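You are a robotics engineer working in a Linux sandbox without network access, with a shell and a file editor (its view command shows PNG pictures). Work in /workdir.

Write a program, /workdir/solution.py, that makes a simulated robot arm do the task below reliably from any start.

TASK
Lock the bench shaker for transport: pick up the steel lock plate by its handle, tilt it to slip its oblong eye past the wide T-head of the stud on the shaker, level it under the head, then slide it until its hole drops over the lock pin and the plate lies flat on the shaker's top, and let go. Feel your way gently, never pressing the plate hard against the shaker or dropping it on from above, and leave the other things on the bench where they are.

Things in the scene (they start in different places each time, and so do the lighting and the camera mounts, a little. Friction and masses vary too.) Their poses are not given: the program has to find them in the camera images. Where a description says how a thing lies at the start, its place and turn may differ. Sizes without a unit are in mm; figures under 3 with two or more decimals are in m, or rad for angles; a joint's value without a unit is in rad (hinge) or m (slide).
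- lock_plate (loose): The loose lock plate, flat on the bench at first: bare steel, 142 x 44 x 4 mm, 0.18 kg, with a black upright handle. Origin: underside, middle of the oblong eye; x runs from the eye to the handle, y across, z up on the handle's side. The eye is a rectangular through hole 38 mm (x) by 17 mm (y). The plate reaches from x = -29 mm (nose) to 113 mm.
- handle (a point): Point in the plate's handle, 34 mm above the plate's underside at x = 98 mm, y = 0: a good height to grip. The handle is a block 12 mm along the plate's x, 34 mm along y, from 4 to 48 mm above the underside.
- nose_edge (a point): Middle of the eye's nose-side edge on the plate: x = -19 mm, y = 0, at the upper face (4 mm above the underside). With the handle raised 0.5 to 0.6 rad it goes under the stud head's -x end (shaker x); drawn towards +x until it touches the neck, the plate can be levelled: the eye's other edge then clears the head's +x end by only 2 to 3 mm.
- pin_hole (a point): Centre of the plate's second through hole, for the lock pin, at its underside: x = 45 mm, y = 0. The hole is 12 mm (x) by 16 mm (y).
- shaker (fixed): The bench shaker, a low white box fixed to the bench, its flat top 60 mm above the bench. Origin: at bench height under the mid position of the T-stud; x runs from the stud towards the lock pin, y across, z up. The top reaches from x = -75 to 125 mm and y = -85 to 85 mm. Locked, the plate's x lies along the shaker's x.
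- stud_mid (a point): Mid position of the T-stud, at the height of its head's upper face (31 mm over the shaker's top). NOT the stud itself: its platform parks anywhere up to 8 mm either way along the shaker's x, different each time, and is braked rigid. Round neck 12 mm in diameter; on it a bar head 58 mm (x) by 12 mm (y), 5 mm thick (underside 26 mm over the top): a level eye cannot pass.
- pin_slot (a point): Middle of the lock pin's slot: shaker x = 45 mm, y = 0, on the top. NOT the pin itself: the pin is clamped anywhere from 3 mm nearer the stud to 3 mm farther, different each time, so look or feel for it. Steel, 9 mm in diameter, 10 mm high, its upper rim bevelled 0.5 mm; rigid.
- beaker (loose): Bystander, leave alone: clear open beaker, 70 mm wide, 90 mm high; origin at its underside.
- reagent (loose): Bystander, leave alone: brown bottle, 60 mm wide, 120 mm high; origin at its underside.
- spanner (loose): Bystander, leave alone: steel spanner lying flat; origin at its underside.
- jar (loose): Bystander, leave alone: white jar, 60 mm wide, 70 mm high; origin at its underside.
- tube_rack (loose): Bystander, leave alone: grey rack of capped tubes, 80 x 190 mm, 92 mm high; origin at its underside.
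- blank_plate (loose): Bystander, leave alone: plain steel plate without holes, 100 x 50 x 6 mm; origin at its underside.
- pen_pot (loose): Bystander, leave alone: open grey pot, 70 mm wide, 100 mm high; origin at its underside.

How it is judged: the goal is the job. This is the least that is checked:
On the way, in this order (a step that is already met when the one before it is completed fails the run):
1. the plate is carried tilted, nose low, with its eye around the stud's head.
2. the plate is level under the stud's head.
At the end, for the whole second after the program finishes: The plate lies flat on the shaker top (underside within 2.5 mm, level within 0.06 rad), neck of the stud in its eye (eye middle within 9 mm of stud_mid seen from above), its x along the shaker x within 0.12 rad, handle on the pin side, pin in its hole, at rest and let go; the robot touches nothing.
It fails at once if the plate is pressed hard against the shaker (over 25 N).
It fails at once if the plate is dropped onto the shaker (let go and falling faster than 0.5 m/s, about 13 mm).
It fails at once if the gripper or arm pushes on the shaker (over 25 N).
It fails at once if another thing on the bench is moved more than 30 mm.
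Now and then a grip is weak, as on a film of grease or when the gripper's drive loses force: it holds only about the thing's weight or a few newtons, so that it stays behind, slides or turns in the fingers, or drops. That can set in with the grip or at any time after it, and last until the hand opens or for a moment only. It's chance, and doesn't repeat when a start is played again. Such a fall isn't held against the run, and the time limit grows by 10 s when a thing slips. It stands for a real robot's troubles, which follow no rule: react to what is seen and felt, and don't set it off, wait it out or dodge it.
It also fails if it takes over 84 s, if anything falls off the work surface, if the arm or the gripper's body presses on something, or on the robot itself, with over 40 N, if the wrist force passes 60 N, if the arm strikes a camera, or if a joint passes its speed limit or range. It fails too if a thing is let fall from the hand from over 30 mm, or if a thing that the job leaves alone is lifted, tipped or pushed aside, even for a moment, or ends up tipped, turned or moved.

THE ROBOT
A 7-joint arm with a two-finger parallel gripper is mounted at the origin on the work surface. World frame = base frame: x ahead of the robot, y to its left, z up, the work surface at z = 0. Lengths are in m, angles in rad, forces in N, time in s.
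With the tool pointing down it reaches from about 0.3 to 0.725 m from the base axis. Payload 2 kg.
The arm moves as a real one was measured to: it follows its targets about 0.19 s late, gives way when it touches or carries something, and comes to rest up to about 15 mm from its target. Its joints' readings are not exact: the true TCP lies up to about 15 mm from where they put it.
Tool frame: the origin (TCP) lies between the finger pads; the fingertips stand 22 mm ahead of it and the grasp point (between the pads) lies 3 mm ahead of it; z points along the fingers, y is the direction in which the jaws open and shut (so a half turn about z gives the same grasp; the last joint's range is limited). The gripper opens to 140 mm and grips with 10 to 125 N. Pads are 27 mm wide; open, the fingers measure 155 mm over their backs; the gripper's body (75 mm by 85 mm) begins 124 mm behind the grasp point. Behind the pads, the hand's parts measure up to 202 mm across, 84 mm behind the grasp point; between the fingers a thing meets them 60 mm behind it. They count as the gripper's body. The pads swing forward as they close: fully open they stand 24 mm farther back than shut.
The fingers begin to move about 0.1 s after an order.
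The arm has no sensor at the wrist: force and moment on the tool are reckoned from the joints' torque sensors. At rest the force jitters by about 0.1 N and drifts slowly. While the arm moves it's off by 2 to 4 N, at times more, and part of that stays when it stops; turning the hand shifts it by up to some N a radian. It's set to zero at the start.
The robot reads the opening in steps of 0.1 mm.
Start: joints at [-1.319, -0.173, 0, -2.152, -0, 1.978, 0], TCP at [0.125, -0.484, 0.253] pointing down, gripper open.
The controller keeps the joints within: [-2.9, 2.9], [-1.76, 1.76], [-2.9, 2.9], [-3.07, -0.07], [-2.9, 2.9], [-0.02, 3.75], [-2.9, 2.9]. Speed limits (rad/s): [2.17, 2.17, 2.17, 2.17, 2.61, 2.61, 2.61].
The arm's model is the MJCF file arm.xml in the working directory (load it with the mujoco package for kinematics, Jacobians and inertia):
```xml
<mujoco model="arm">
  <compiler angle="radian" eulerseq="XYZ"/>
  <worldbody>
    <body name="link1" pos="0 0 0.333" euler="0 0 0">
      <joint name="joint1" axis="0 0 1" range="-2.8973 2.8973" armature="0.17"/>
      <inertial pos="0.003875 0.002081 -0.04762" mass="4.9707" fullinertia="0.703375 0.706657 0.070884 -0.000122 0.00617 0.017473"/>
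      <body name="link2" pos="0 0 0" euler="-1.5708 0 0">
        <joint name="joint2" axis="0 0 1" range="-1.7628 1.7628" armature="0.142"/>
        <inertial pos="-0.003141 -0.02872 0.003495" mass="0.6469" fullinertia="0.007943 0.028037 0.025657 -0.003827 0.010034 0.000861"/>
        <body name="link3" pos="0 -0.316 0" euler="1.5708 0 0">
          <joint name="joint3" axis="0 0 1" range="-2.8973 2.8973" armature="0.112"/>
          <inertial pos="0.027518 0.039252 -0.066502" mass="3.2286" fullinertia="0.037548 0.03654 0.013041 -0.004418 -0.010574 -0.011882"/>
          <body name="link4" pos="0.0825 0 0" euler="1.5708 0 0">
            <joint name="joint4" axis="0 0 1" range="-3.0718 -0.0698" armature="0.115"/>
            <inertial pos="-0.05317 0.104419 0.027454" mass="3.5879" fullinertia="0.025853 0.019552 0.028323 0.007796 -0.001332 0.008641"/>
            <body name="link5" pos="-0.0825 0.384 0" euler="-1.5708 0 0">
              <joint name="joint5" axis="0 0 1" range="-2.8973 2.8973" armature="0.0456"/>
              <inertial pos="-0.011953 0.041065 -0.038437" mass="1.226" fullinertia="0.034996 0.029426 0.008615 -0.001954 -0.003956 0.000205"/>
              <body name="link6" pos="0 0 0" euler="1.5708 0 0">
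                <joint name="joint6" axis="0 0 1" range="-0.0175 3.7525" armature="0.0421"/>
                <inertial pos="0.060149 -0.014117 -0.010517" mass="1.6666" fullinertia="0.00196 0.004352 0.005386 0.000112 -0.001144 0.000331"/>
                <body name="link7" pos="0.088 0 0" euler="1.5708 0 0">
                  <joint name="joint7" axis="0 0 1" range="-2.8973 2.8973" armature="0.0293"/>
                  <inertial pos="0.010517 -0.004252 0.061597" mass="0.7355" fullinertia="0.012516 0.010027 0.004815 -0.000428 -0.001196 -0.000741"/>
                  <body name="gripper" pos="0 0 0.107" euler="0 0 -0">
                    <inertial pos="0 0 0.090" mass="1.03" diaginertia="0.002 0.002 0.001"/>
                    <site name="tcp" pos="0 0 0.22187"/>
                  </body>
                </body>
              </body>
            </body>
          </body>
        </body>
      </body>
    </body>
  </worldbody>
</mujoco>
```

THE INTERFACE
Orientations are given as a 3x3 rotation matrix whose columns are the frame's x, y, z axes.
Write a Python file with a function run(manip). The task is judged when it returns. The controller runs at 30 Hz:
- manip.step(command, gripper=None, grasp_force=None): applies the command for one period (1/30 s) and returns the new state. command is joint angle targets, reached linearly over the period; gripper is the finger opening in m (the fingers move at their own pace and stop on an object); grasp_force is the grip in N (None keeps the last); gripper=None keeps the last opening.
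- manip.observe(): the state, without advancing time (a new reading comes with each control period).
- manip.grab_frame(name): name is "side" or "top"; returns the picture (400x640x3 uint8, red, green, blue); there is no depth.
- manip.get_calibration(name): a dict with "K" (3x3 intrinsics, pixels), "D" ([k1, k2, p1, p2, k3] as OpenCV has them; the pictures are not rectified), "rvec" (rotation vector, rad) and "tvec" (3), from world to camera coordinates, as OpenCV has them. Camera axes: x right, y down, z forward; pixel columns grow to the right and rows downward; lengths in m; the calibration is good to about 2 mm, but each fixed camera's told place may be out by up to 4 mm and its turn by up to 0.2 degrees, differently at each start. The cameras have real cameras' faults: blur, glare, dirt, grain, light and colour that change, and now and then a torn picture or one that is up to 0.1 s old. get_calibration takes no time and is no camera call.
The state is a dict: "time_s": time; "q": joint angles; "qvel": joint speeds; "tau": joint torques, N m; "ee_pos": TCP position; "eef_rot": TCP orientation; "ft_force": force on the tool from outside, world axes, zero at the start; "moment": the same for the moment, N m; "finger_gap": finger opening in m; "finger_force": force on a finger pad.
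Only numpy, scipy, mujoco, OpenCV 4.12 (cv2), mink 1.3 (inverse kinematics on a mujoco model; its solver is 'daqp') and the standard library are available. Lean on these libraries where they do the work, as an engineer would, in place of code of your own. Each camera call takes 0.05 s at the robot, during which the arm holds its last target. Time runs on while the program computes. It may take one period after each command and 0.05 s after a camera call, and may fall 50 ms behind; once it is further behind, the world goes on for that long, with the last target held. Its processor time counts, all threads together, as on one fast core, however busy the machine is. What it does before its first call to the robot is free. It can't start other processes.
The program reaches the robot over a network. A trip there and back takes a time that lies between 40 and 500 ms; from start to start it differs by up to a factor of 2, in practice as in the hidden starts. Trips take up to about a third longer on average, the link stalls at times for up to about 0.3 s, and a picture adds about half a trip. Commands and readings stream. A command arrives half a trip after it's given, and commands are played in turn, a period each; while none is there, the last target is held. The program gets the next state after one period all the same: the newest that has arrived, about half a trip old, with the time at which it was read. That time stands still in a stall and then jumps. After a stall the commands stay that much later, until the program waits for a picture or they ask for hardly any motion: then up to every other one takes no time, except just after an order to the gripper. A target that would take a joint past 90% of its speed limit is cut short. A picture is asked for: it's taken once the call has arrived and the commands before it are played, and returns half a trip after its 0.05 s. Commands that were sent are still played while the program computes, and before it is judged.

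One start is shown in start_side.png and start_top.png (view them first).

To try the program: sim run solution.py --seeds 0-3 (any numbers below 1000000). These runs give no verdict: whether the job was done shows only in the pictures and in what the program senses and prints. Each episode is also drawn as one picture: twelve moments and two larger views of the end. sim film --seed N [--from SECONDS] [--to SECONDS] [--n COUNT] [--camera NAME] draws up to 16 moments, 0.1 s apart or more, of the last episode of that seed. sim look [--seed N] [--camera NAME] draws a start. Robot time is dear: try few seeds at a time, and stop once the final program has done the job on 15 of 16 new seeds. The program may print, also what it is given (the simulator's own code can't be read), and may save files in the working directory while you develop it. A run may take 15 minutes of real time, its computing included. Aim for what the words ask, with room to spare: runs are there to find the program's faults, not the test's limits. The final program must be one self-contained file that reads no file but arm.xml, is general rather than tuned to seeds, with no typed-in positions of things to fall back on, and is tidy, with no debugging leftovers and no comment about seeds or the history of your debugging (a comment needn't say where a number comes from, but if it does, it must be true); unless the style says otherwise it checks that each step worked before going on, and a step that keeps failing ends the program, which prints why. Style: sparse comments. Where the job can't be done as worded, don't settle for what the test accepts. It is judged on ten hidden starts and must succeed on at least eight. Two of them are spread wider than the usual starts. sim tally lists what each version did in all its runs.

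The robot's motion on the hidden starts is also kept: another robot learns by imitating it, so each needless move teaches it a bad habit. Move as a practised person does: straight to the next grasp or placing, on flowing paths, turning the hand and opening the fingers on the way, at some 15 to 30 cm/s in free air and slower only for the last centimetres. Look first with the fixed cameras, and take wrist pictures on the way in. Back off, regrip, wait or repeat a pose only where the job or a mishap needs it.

View /workdir/start_side.png

View /workdir/start_top.png

```bash
cd /workdir; ls -la; sim --help; nproc; python -c "import matplotlib; print(matplotlib.__version__)"; python --version
```

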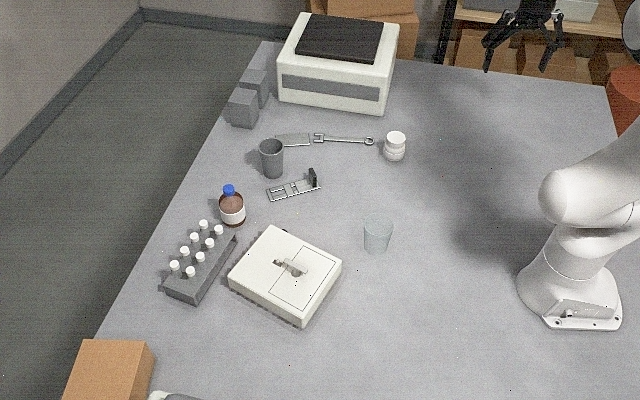

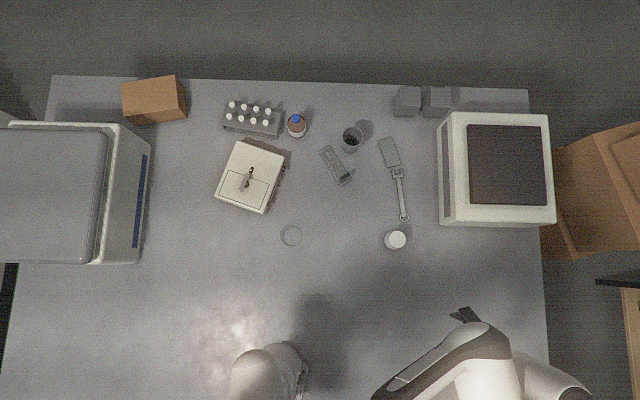

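```text
total 1048
drwxr-xr-x  3 agent agent   4096 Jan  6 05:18 .
drwxr-xr-x 23 root  root    4096 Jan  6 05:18 ..
-rw-r--r--  1 agent agent   2534 Jan  1  1970 arm.xml
drwxr-xr-x  2 agent agent   4096 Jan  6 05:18 pics
-rw-r--r--  1 agent agent 510137 Jan  1  1970 start_side.png
-rw-r--r--  1 agent agent 542553 Jan  1  1970 start_top.png
usage: sim [-h] {run,look,film,tally} ...

positional arguments:
  {run,look,film,tally}

options:
  -h, --help            show this help message and exit
4
Python 3.13.15
Traceback (most recent call last):
  File "<string>", line 1, in <module>
    import matplotlib; print(matplotlib.__version__)
    ^^^^^^^^^^^^^^^^^
ModuleNotFoundError: No module named 'matplotlib'
```

```bash
cd /workdir; sim run --help; sim look --help; sim film --help; sim tally --help; ls pics; which gcc; pip list 2>/dev/null
```

```bash
cd /workdir; python -c "
import cv2
a=cv2.imread('start_side.png')[140:340,200:400];b=cv2.imread('start_top.png')[100:240,200:380]
cv2.imwrite('/tmp/a.png',cv2.resize(a,None,fx=5,fy=5,interpolation=cv2.INTER_CUBIC))
cv2.imwrite('/tmp/b.png',cv2.resize(b,None,fx=6,fy=6,interpolation=cv2.INTER_CUBIC))"
```

View /tmp/a.png

View /tmp/b.png

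```text
usage: sim run [-h] [--seeds SEEDS] [--film] program

positional arguments:
  program

options:
  -h, --help     show this help message and exit
  --seeds SEEDS
  --film
usage: sim look [-h] [--seed SEED] [--camera CAMERA]

options:
  -h, --help       show this help message and exit
  --seed SEED
  --camera CAMERA
usage: sim film [-h] [--seed SEED] [--from START] [--to STOP] [--n N]
                [--camera CAMERA]

options:
  -h, --help       show this help message and exit
  --seed SEED
  --from START
  --to STOP
  --n N
  --camera CAMERA
usage: sim tally [-h] [program]

positional arguments:
  program

options:
  -h, --help  show this help message and exit
which: no gcc in (/usr/local/sbin:/usr/local/bin:/usr/sbin:/usr/bin:/sbin:/bin)
```

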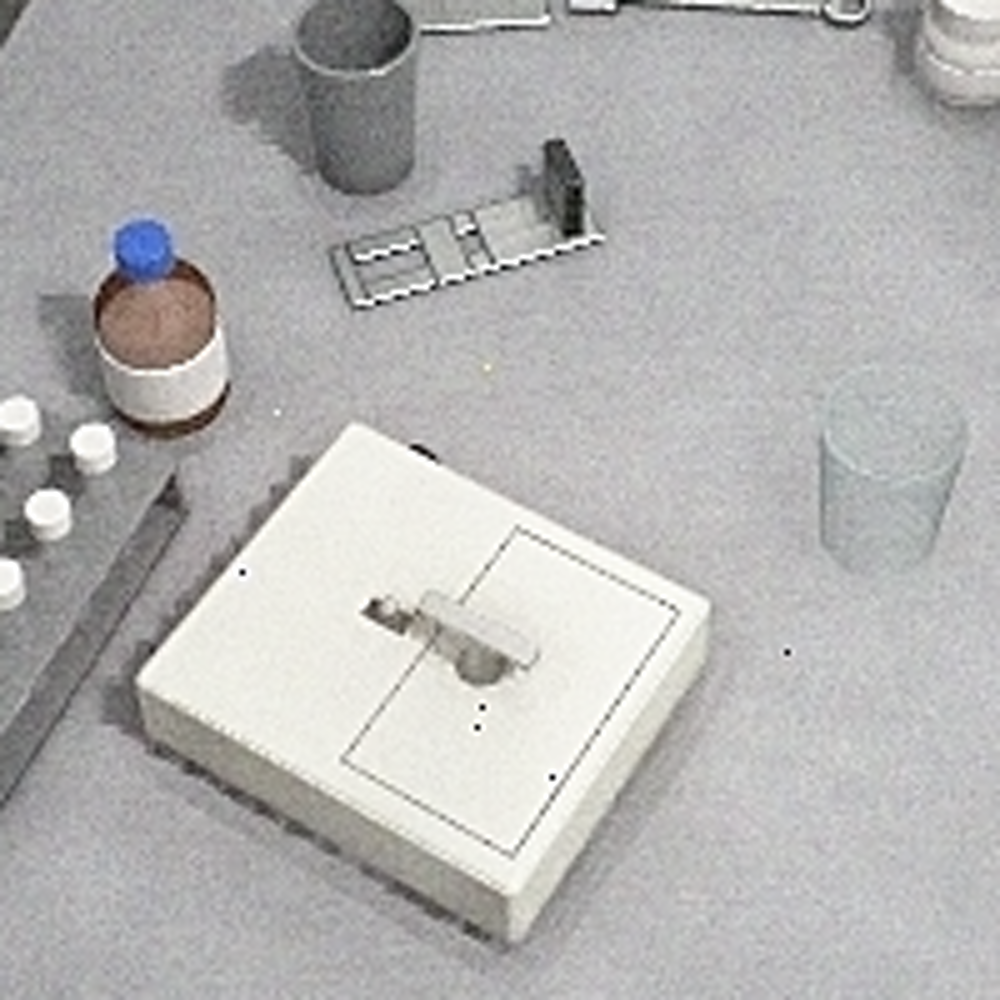

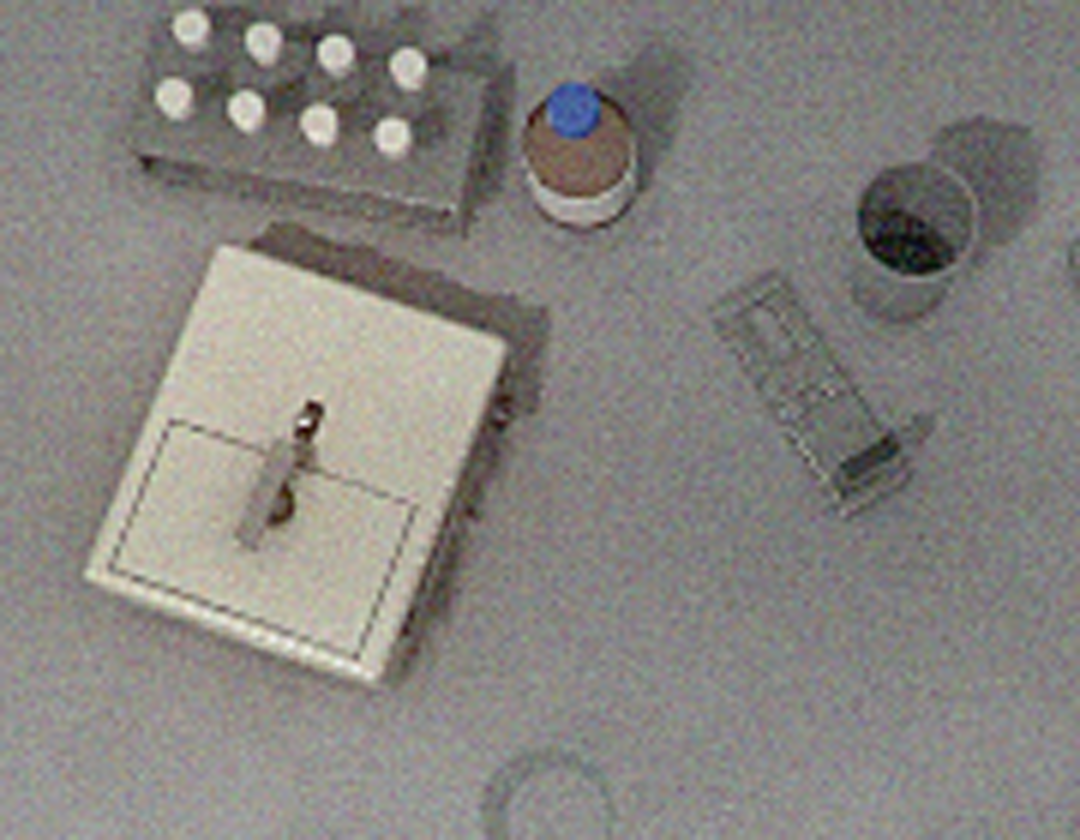

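```bash
cd /workdir; mkdir -p data dev; cat > dev/cap.py <<'E'
import numpy as np, pickle, time, os, glob
def run(manip):
    d={'cal':{c:manip.get_calibration(c) for c in('side','top')},'side':[],'top':[],'t':[]}
    s=manip.observe(); d['s0']=s
    for i in range(4):
        for c in('side','top'):
            d[c].append(manip.grab_frame(c)); d['t'].append(manip.observe()['time_s'])
    n=len(glob.glob('data/cap*.pkl'))
    pickle.dump(d,open('data/cap_%d_%d.pkl'%(n,int(abs(d['cal']['side']['tvec'][0])*1e6)),'wb'))
    print(n,np.round(d['t'],2),d['cal'],s)
E
time sim run dev/cap.py --seeds 0-3; ls data pics
```

```text
seed 0: ran (3.53 s)
  peaks (forces smoothed over 0.04 s; joint_speed as a share of its limit): {'wrist_N': 0.06, 'joint_speed': 0.0}
  printed:
    3 [0.2  0.48 0.76 1.03 1.31 1.58 1.87 2.15] {'side': {'K': array([[490.84,   0.  , 316.42],
           [  0.  , 490.84, 177.2 ],
           [  0.  ,   0.  ,   1.  ]]), 'D': array([0., 0., 0., 0., 0.]), 'rvec': array([ 0.29742952, -2.8546837 ,  1.11783825]), 'tvec': array([0.52100157, 0.24192466, 1.12468707])}, 'top': {'K': array([[366.73,   0.  , 320.78],
           [  0.  , 366.79, 191.74],
           [  0.  ,   0.  ,   1.  ]]), 'D': array([-3.283e-02,  3.659e-02, -2.300e-04,  3.000e-05, -1.260e-02]), 'rvec': array([ 2.08338758, -2.13413756,  0.22650488]), 'tvec': array([-0.12658238,  0.56724739,  1.10207962])}} {'time_s': 0.0, 'q': array([-1.31900365e+00, -1.73635801e-01,  3.03854502e-04, -2.15147772e+00,
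           -4.45361868e-08,  1.97847799e+00,  7.05317981e-06]), 'qvel': array([-5.66878318e-04, -6.37810566e-04, -5.88796052e-04, -3.13781118e-04,
            5.01973846e-04,  1.29835773e-03, -4.56271171e-06]), 'tau': array([-6.52552044e-02, -2.54386133e+01, -2.63456596e-01,  2.38201621e+01,
            6.49753324e-01,  2.54099858e+00,  1.00163076e-03]), 'ee_pos': array([ 0.12475144, -0.48435398,  0.25342592]), 'eef_rot': array([[ 2.49423511e-01, -9.68394496e-01,  1.07778384e-04],
           [-9.68394293e-01, -2.49423529e-01, -6.29065349e-04],
           [ 6.36065887e-04,  5.25317157e-05, -9.99999796e-01]]), 'ft_force': array([0., 0., 0.]), 'moment': array([-0.00197271, -0.00127602, -0.00296727]), 'finger_force': 0.0, 'finger_gap': 0.139965}
seed 1: ran (2.8 s)
  peaks (forces smoothed over 0.04 s; joint_speed as a share of its limit): {'wrist_N': 0.06, 'joint_speed': 0.0}
  printed:
    2 [0.14 0.33 0.52 0.71 0.9  1.08 1.27 1.46] {'side': {'K': array([[490.84,   0.  , 316.42],
           [  0.  , 490.84, 177.2 ],
           [  0.  ,   0.  ,   1.  ]]), 'D': array([0., 0., 0., 0., 0.]), 'rvec': array([ 0.23189115, -2.85235647,  1.10243277]), 'tvec': array([0.53034735, 0.21093361, 1.14854142])}, 'top': {'K': array([[366.73,   0.  , 320.78],
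           [  0.  , 366.79, 191.74],
           [  0.  ,   0.  ,   1.  ]]), 'D': array([-3.283e-02,  3.659e-02, -2.300e-04,  3.000e-05, -1.260e-02]), 'rvec': array([ 2.06023141, -2.14645203,  0.22974132]), 'tvec': array([-0.10621123,  0.5658648 ,  1.12465198])}} {'time_s': 0.0, 'q': array([-1.31899920e+00, -1.73631723e-01,  2.97648394e-04, -2.15148215e+00,
            1.21257205e-06,  1.97848976e+00, -1.74283553e-06]), 'qvel': array([-0.00047382, -0.00040148,  0.00062531,  0.00023674,  0.00058185,
            0.00081532,  0.00017775]), 'tau': array([-6.09872285e-02, -2.54068555e+01, -2.48189466e-01,  2.38579662e+01,
            6.78042764e-01,  2.55319580e+00,  5.04389118e-04]), 'ee_pos': array([ 0.12475148, -0.48435578,  0.25342282]), 'eef_rot': array([[ 2.49429936e-01, -9.68392841e-01,  1.10748338e-04],
           [-9.68392637e-01, -2.49429955e-01, -6.31670003e-04],
           [ 6.39328662e-04,  5.03095334e-05, -9.99999794e-01]]), 'ft_force': array([0., 0., 0.]), 'moment': array([ 0.00292813, -0.00669943,  0.0019821 ]), 'finger_force': 0.0, 'finger_gap': 0.139965}
seed 2: ran (2.88 s)
  peaks (forces smoothed over 0.04 s; joint_speed as a share of its limit): {'wrist_N': 0.06, 'joint_speed': 0.0}
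  printed:
    1 [0.15 0.35 0.54 0.74 0.93 1.13 1.32 1.52] {'side': {'K': array([[490.84,   0.  , 316.42],
           [  0.  , 490.84, 177.2 ],
           [  0.  ,   0.  ,   1.  ]]), 'D': array([0., 0., 0., 0., 0.]), 'rvec': array([ 0.29417304, -2.84949897,  1.10708468]), 'tvec': array([0.53040967, 0.2466913 , 1.16042791])}, 'top': {'K': array([[366.73,   0.  , 320.78],
           [  0.  , 366.79, 191.74],
           [  0.  ,   0.  ,   1.  ]]), 'D': array([-3.283e-02,  3.659e-02, -2.300e-04,  3.000e-05, -1.260e-02]), 'rvec': array([ 1.99984489, -2.22168728,  0.24469604]), 'tvec': array([-0.08028478,  0.57673063,  1.12708426])}} {'time_s': 0.0, 'q': array([-1.31899321e+00, -1.73631570e-01,  3.00510541e-04, -2.15147814e+00,
           -3.62906724e-06,  1.97849333e+00,  1.22291264e-06]), 'qvel': array([ 4.66180739e-04, -1.47576839e-04,  3.19594249e-04, -7.77712195e-04,
            5.03297153e-04,  4.90616184e-04, -1.89581421e-05]), 'tau': array([ -0.06582813, -25.43600552,  -0.295654  ,  23.81981569,
             0.65845371,   2.54315394,  -0.03334944]), 'ee_pos': array([ 0.12475515, -0.48435771,  0.25342496]), 'eef_rot': array([[ 2.49437453e-01, -9.68390905e-01,  1.07824714e-04],
           [-9.68390695e-01, -2.49437470e-01, -6.40098498e-04],
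           [ 6.46761088e-04,  5.52480890e-05, -9.99999789e-01]]), 'ft_force': array([0., 0., 0.]), 'moment': array([ 0.00073744,  0.00384727, -0.00209537]), 'finger_force': 0.0, 'finger_gap': 0.139965}
seed 3: ran (2.78 s)
  peaks (forces smoothed over 0.04 s; joint_speed as a share of its limit): {'wrist_N': 0.06, 'joint_speed': 0.0}
  printed:
    0 [0.14 0.32 0.52 0.7  0.88 1.07 1.26 1.44] {'side': {'K': array([[490.84,   0.  , 316.42],
           [  0.  , 490.84, 177.2 ],
           [  0.  ,   0.  ,   1.  ]]), 'D': array([0., 0., 0., 0., 0.]), 'rvec': array([ 0.28267366, -2.83620091,  1.1527676 ]), 'tvec': array([0.50729849, 0.24809813, 1.13564685])}, 'top': {'K': array([[366.73,   0.  , 320.78],
           [  0.  , 366.79, 191.74],
           [  0.  ,   0.  ,   1.  ]]), 'D': array([-3.283e-02,  3.659e-02, -2.300e-04,  3.000e-05, -1.260e-02]), 'rvec': array([ 2.14295712, -2.09570704,  0.18836275]), 'tvec': array([-0.12463133,  0.5441904 ,  1.14387187])}} {'time_s': 0.0, 'q': array([-1.31899753e+00, -1.73632371e-01,  2.96065773e-04, -2.15147864e+00,
            7.20198059e-06,  1.97848742e+00,  2.62616659e-06]), 'qvel': array([ 1.34006279e-04, -2.19823644e-05, -1.87351324e-04, -6.29546072e-04,
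            1.94990225e-04, -5.49180135e-05, -1.01945210e-04]), 'tau': array([-3.35856883e-02, -2.54224439e+01, -2.79073606e-01,  2.37908128e+01,
            6.57628066e-01,  2.56158696e+00,  7.13237653e-03]), 'ee_pos': array([ 0.12475328, -0.48435604,  0.2534246 ]), 'eef_rot': array([[ 2.49423516e-01, -9.68394494e-01,  1.16789828e-04],
           [-9.68394289e-01, -2.49423539e-01, -6.31985637e-04],
           [ 6.41141544e-04,  4.45334775e-05, -9.99999793e-01]]), 'ft_force': array([0., 0., 0.]), 'moment': array([-0.0019488 , -0.00270918, -0.00414281]), 'finger_force': 0.0, 'finger_gap': 0.139965}
4 run
data:
cap_0_507298.pkl
cap_1_530409.pkl
cap_2_530347.pkl
cap_3_521001.pkl

pics:

real	0m7.770s
user	0m0.028s
sys	0m0.005s
```

```bash
cd /workdir; sed -i 's/    print(n.*/    print(np.round(d["t"][-1],2),int(abs(d["cal"]["side"]["tvec"][0])*1e6))/' dev/cap.py; sim run dev/cap.py --seeds 4-23 | grep -v -e peaks -e printed; ls pics
cat > dev/mont.py <<'E'
import pickle,glob,cv2,numpy as np
fs=sorted(glob.glob('data/cap*.pkl'))
for c in('side','top'):
  for k in range(2):
    ims=[]
    for f in fs[k*12:k*12+12]:
        d=pickle.load(open(f,'rb')); im=d[c][0][:,:,::-1].copy()
        cv2.putText(im,f[9:-4],(5,20),0,.6,(0,255,255),2); ims.append(im)
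    cv2.imwrite(f'/tmp/m_{c}{k}.png',np.vstack([np.hstack(ims[i:i+3]) for i in range(0,12,3)]))
E
python dev/mont.py
```

View /tmp/m_side0.png

View /tmp/m_top0.png

View /tmp/m_side1.png

```text
seed 4: ran (2.78 s)
    1.44 507633
seed 5: ran (2.93 s)
    1.58 522197
seed 6: ran (3.68 s)
    2.29 507647
seed 7: ran (2.88 s)
    1.52 516297
seed 8: ran (2.93 s)
    1.58 527427
seed 9: ran (3.78 s)
    2.39 532673
seed 10: ran (3.61 s)
    2.23 525163
seed 11: ran (3.63 s)
    2.24 513669
seed 12: ran (3.21 s)
    1.84 535658
seed 13: ran (2.95 s)
    1.6 518089
seed 14: ran (3.28 s)
    1.92 522583
seed 15: ran (3.14 s)
    1.78 527789
seed 16: ran (3.22 s)
    1.86 521941
seed 17: ran (3.37 s)
    2.0 527920
seed 18: ran (4.03 s)
    2.64 530787
seed 19: ran (3.65 s)
    2.27 506644
seed 20: ran (3.47 s)
    2.09 518996
seed 21: ran (3.13 s)
    1.78 521785
seed 22: ran (3.48 s)
    2.11 522850
seed 23: ran (3.3 s)
    1.93 508010
20 run
```

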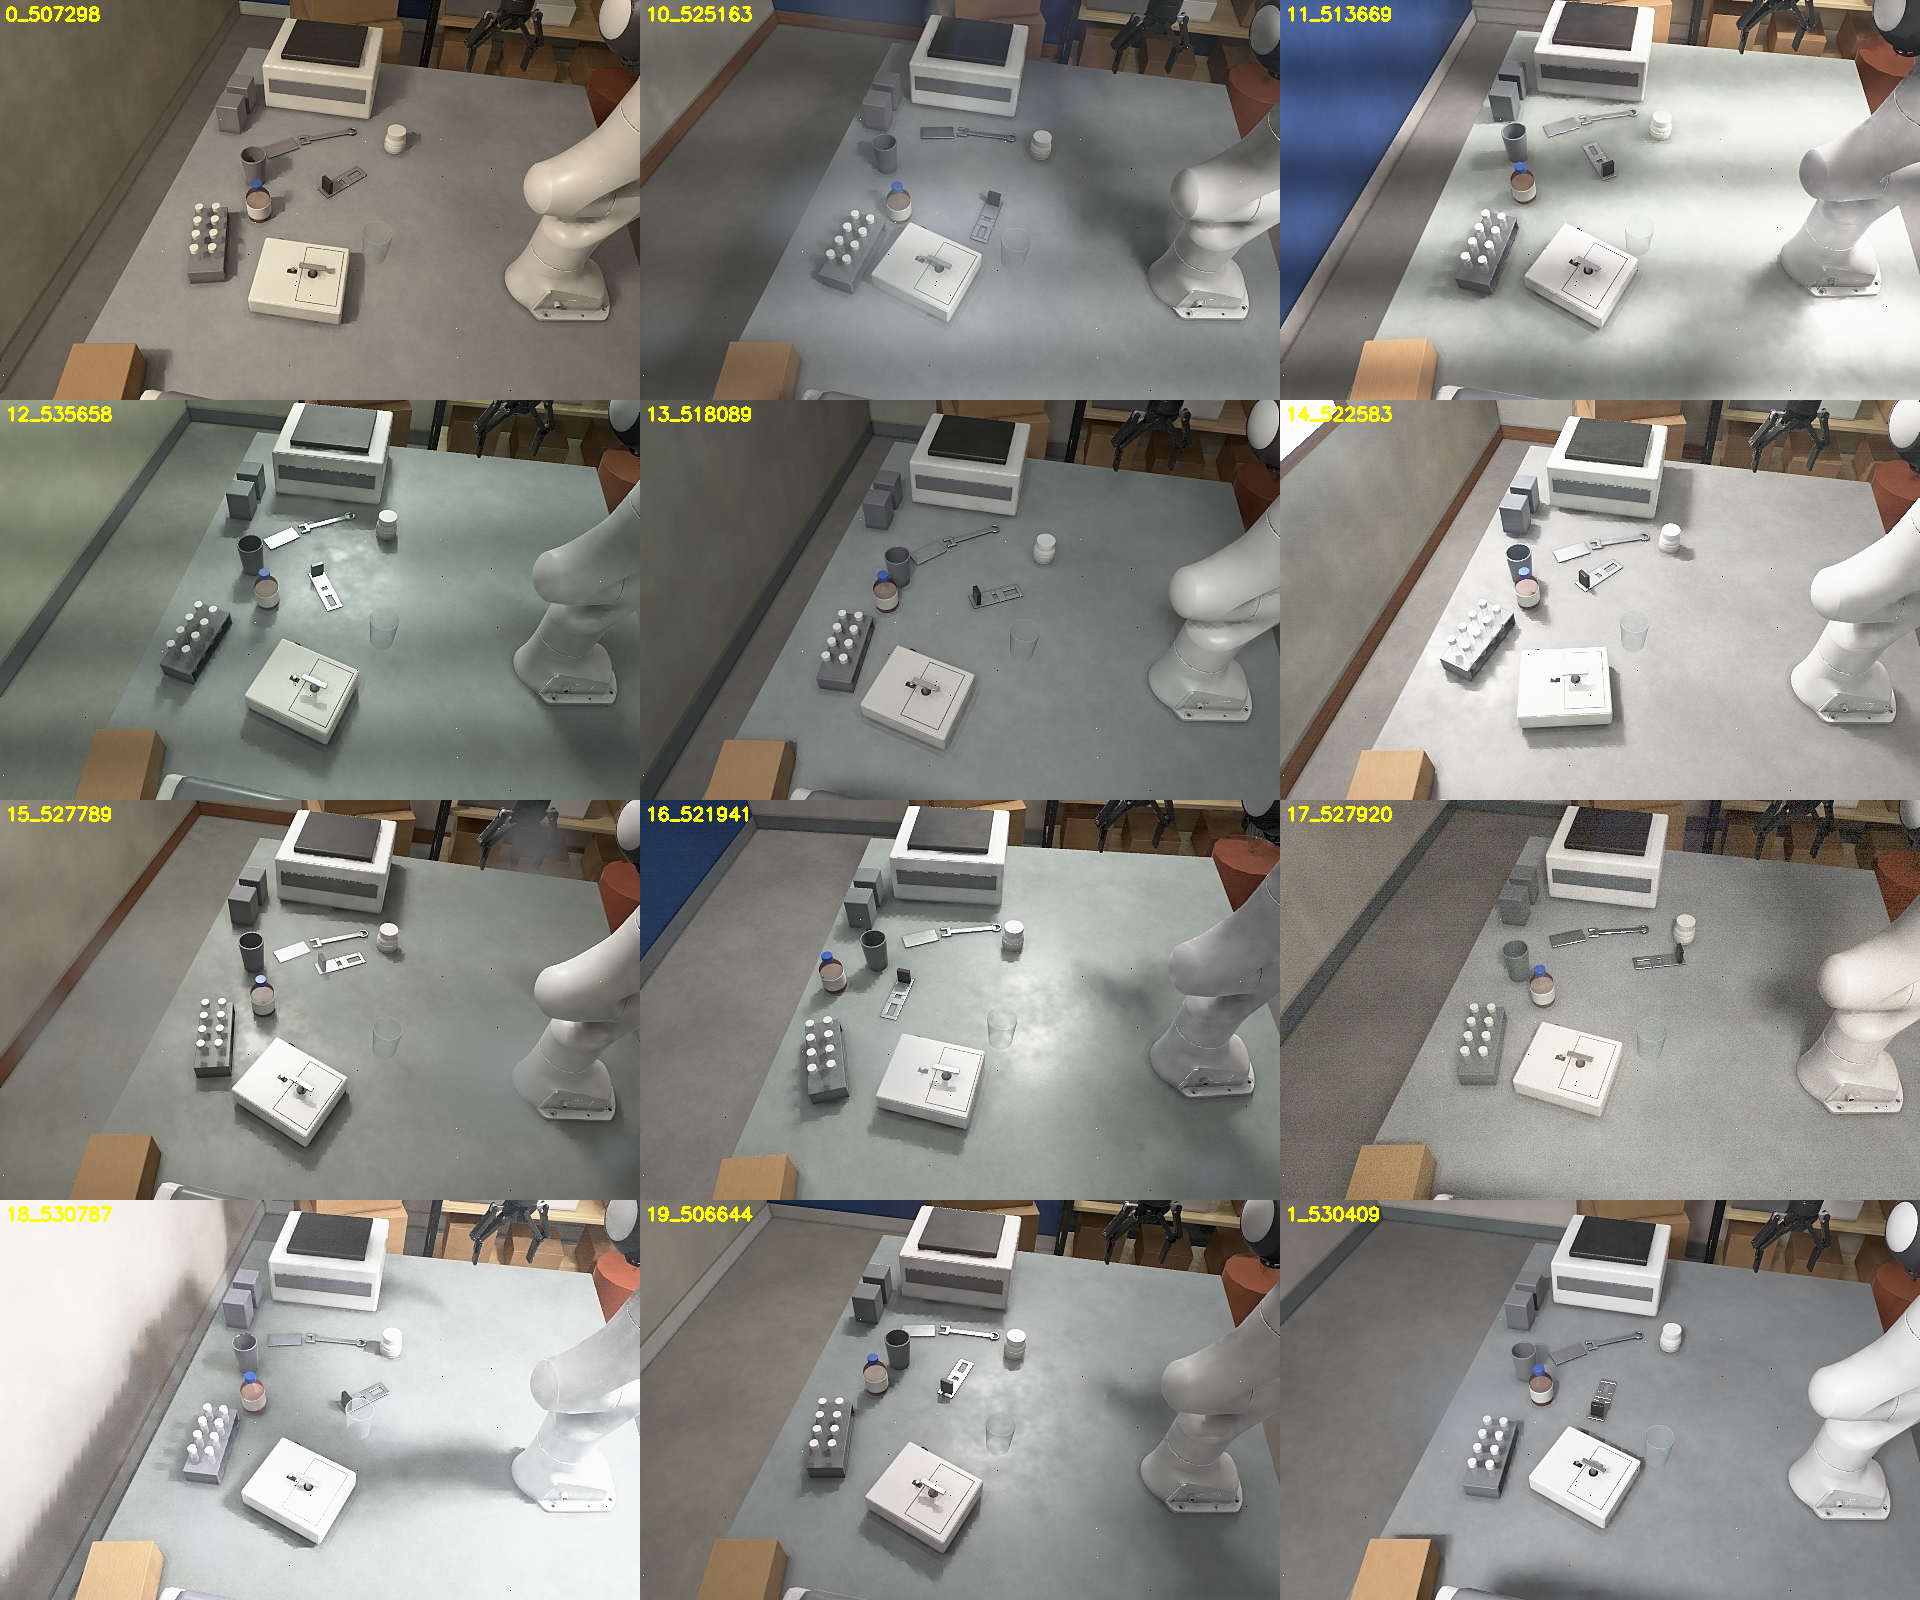

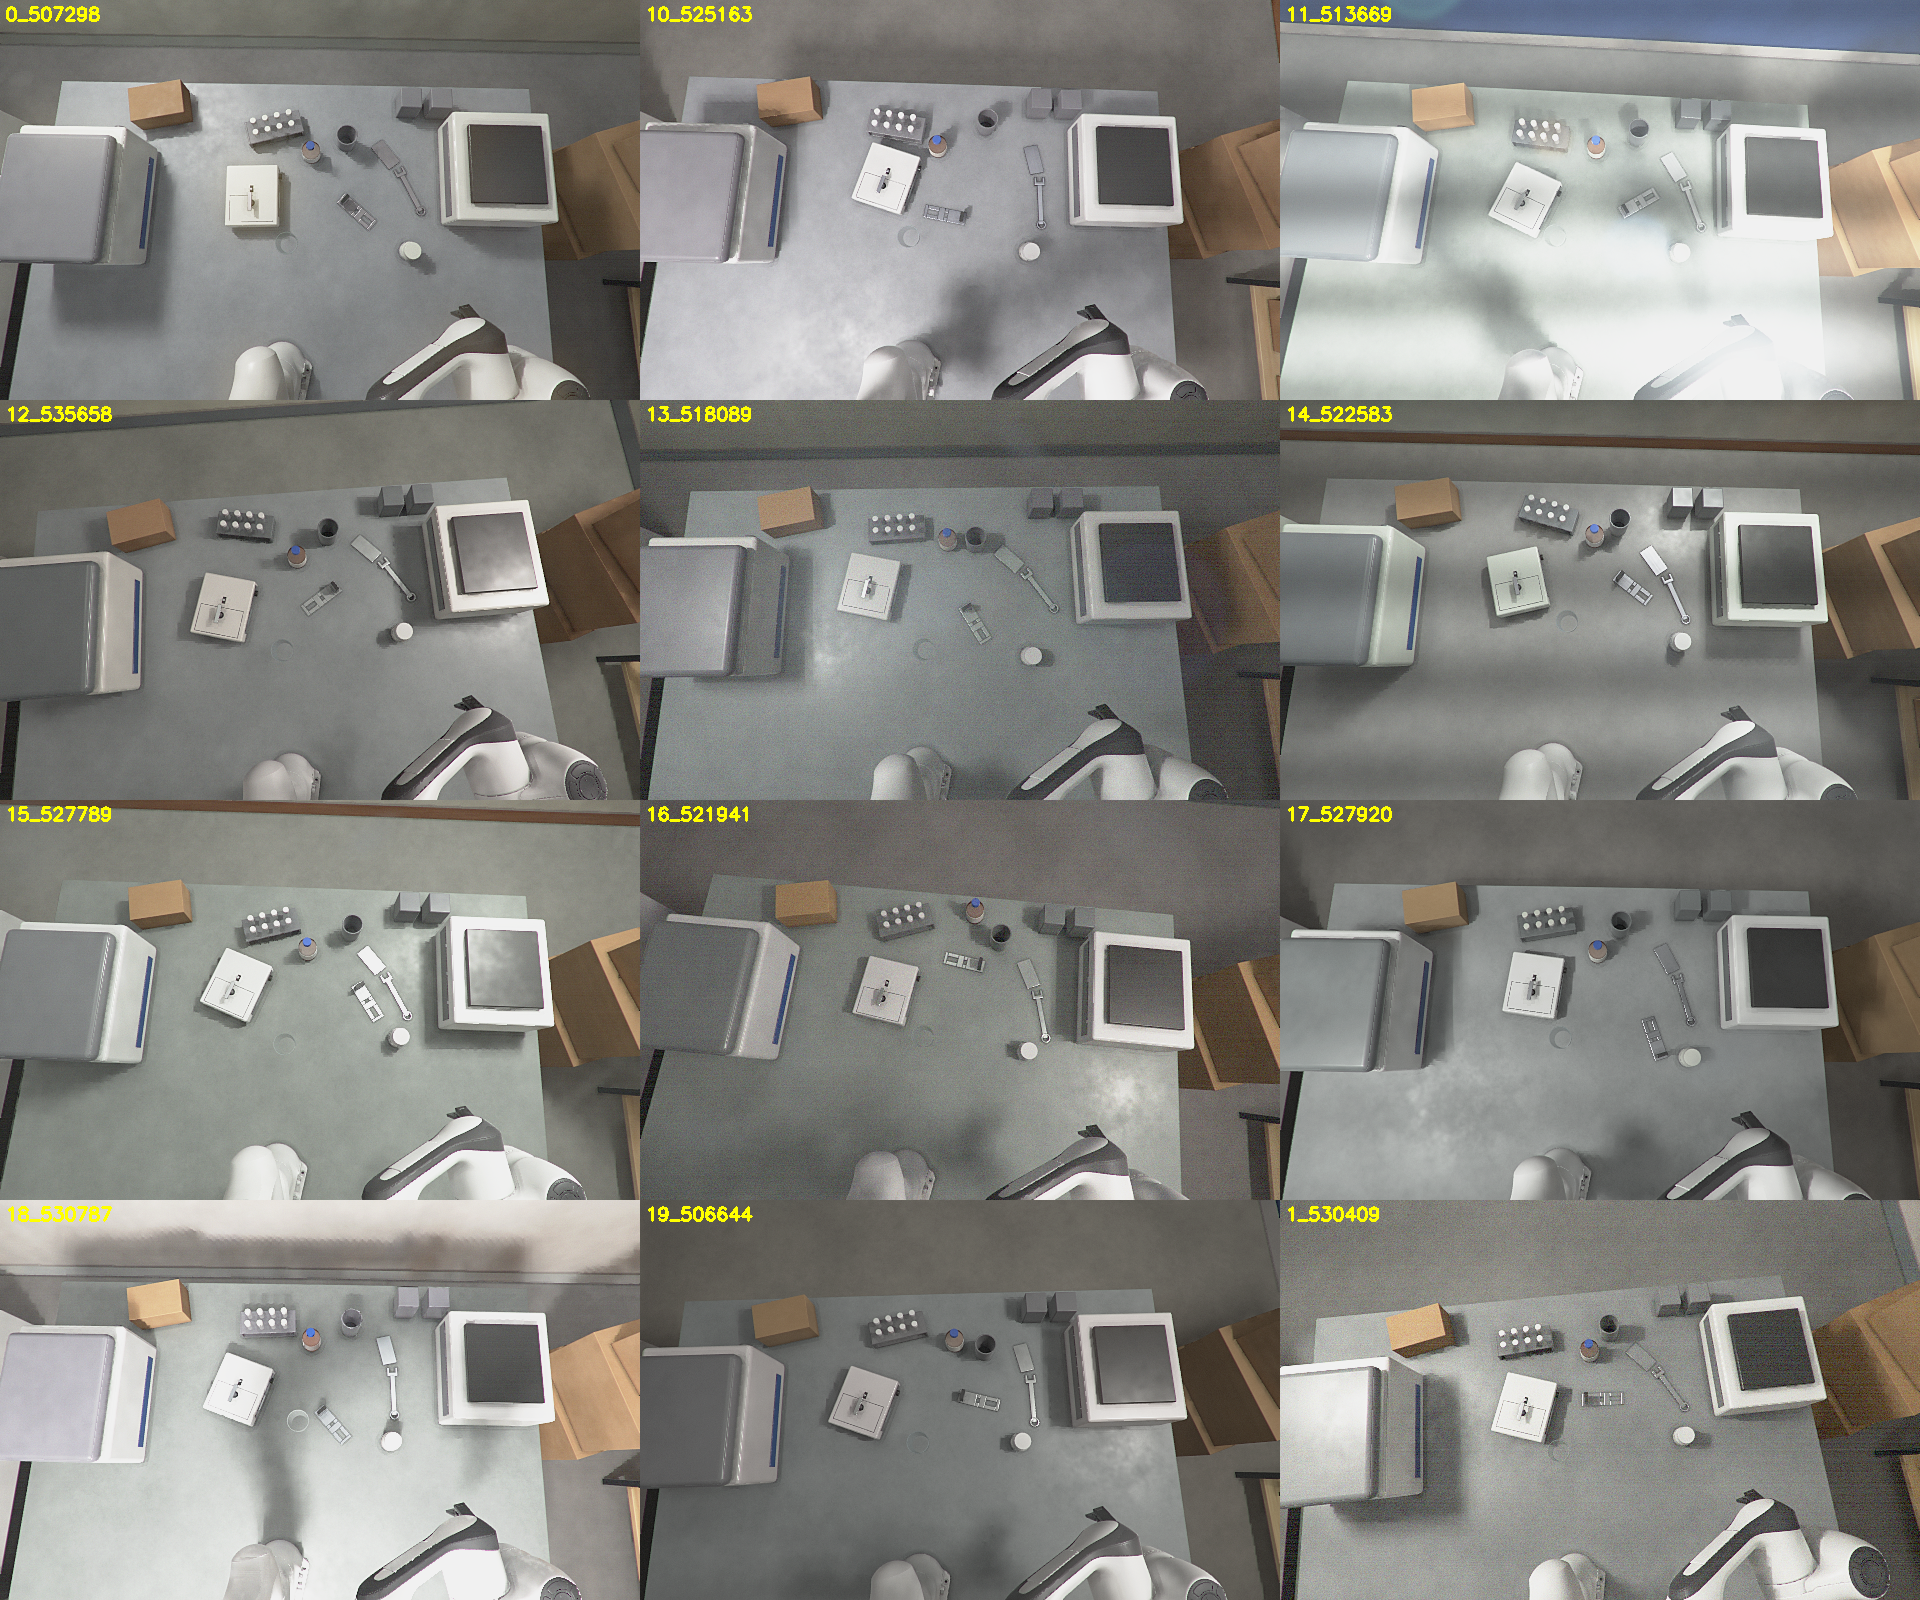

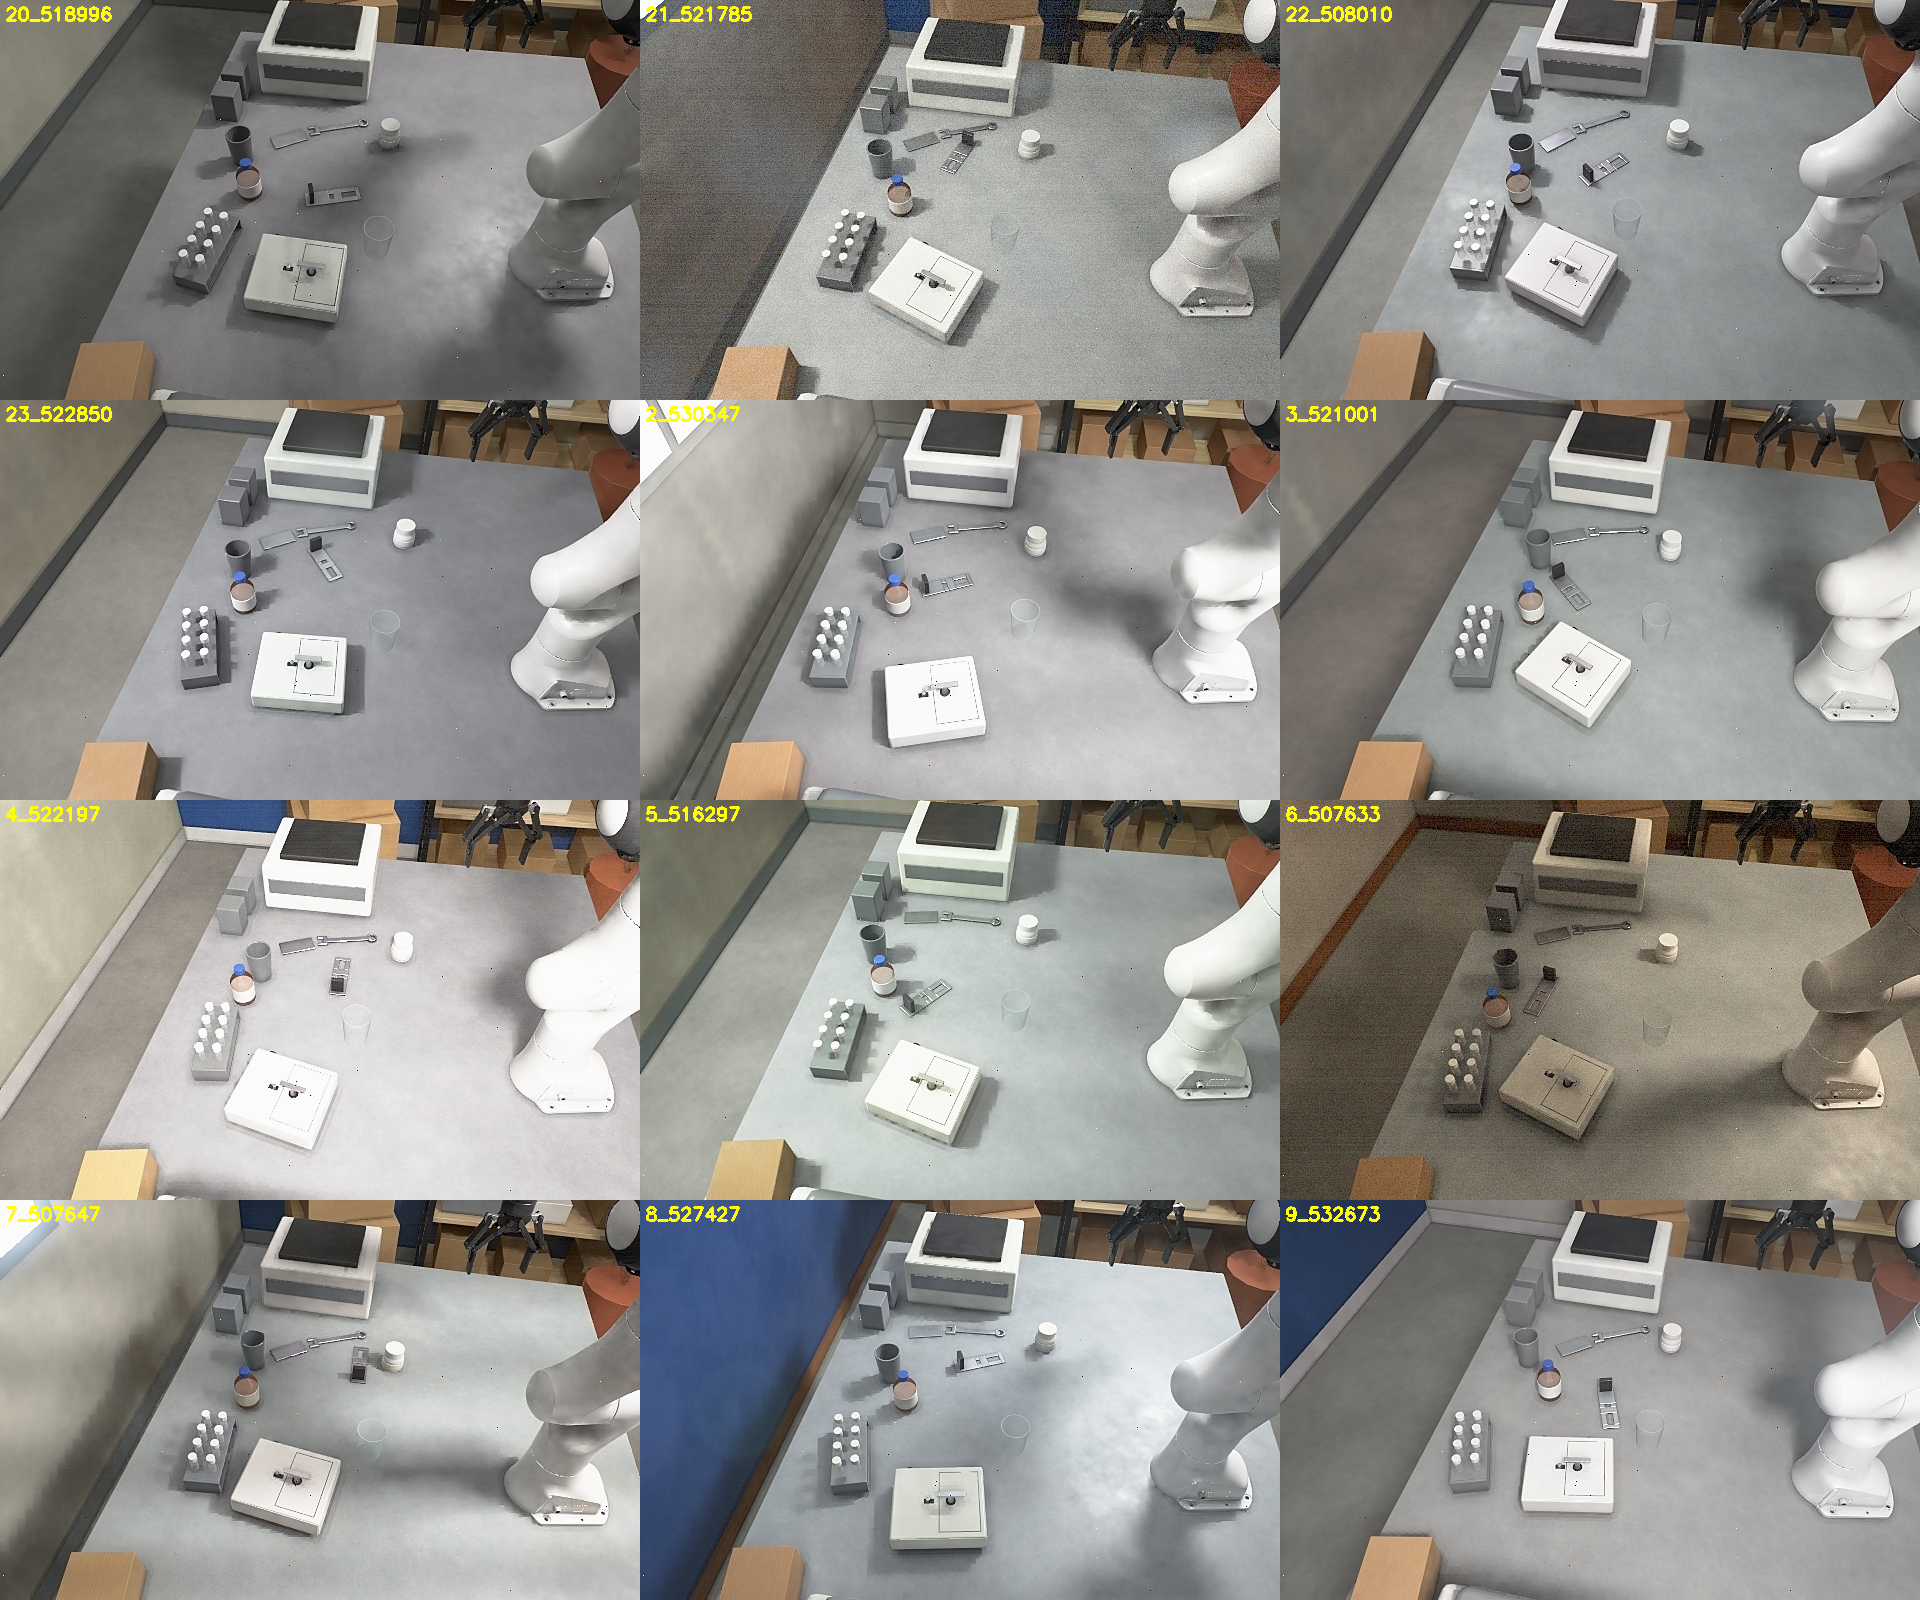

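```bash
cd /workdir; cat > dev/common.py <<'E'
import pickle,glob,cv2,numpy as np
SEED={521001:0,530347:1,530409:2,507298:3}
for i,k in enumerate([507633,522197,507647,516297,527427,532673,525163,513669,535658,518089,522583,527789,521941,527920,530787,506644,518996,521785,522850,508010]): SEED[k]=i+4
def caps():
    r={}
    for f in glob.glob('/workdir/data/cap*.pkl'):
        k=int(f[:-4].split('_')[-1])
        r[SEED.get(k,k)]=pickle.load(open(f,'rb'))
    return dict(sorted(r.items()))
def grid(ims,n):
    ims=list(ims)
    while len(ims)%n: ims.append(np.zeros_like(ims[0]))
    return np.vstack([np.hstack(ims[i:i+n]) for i in range(0,len(ims),n)])
E
cat > dev/o.py <<'E'
from common import *
C=caps()
for c in('side','top'):
    cal=C[0]['cal'][c];R=cv2.Rodrigues(cal['rvec'])[0];print(c,-R.T@cal['tvec'])
ims=[]
for s in (0,1,3,4,10,11,12,18):
  d=C[s]
  for c in('side','top'):
    cal=d['cal'][c]
    im=np.mean(d[c],0)
    X,Y=np.meshgrid(np.arange(.75,.3,-.001),np.arange(.4,-.35,-.001),indexing='ij')
    P=np.stack([X,Y,0*X+.003],-1).reshape(-1,3)
    uv=cv2.projectPoints(P,cal['rvec'],cal['tvec'],cal['K'],cal['D'])[0].reshape(*X.shape,2).astype('f4')
    ims.append(cv2.remap(im.astype('f4'),uv,None,cv2.INTER_CUBIC)[:,:,::-1].clip(0,255).astype('u1'))
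cv2.imwrite('/tmp/a.png',grid(ims[:8],2))
E
python dev/o.py
```

View /tmp/a.png

```text
side [0.4054073  0.68023185 0.98377881]
top [ 0.3176409  -0.13672253  1.19698931]
```

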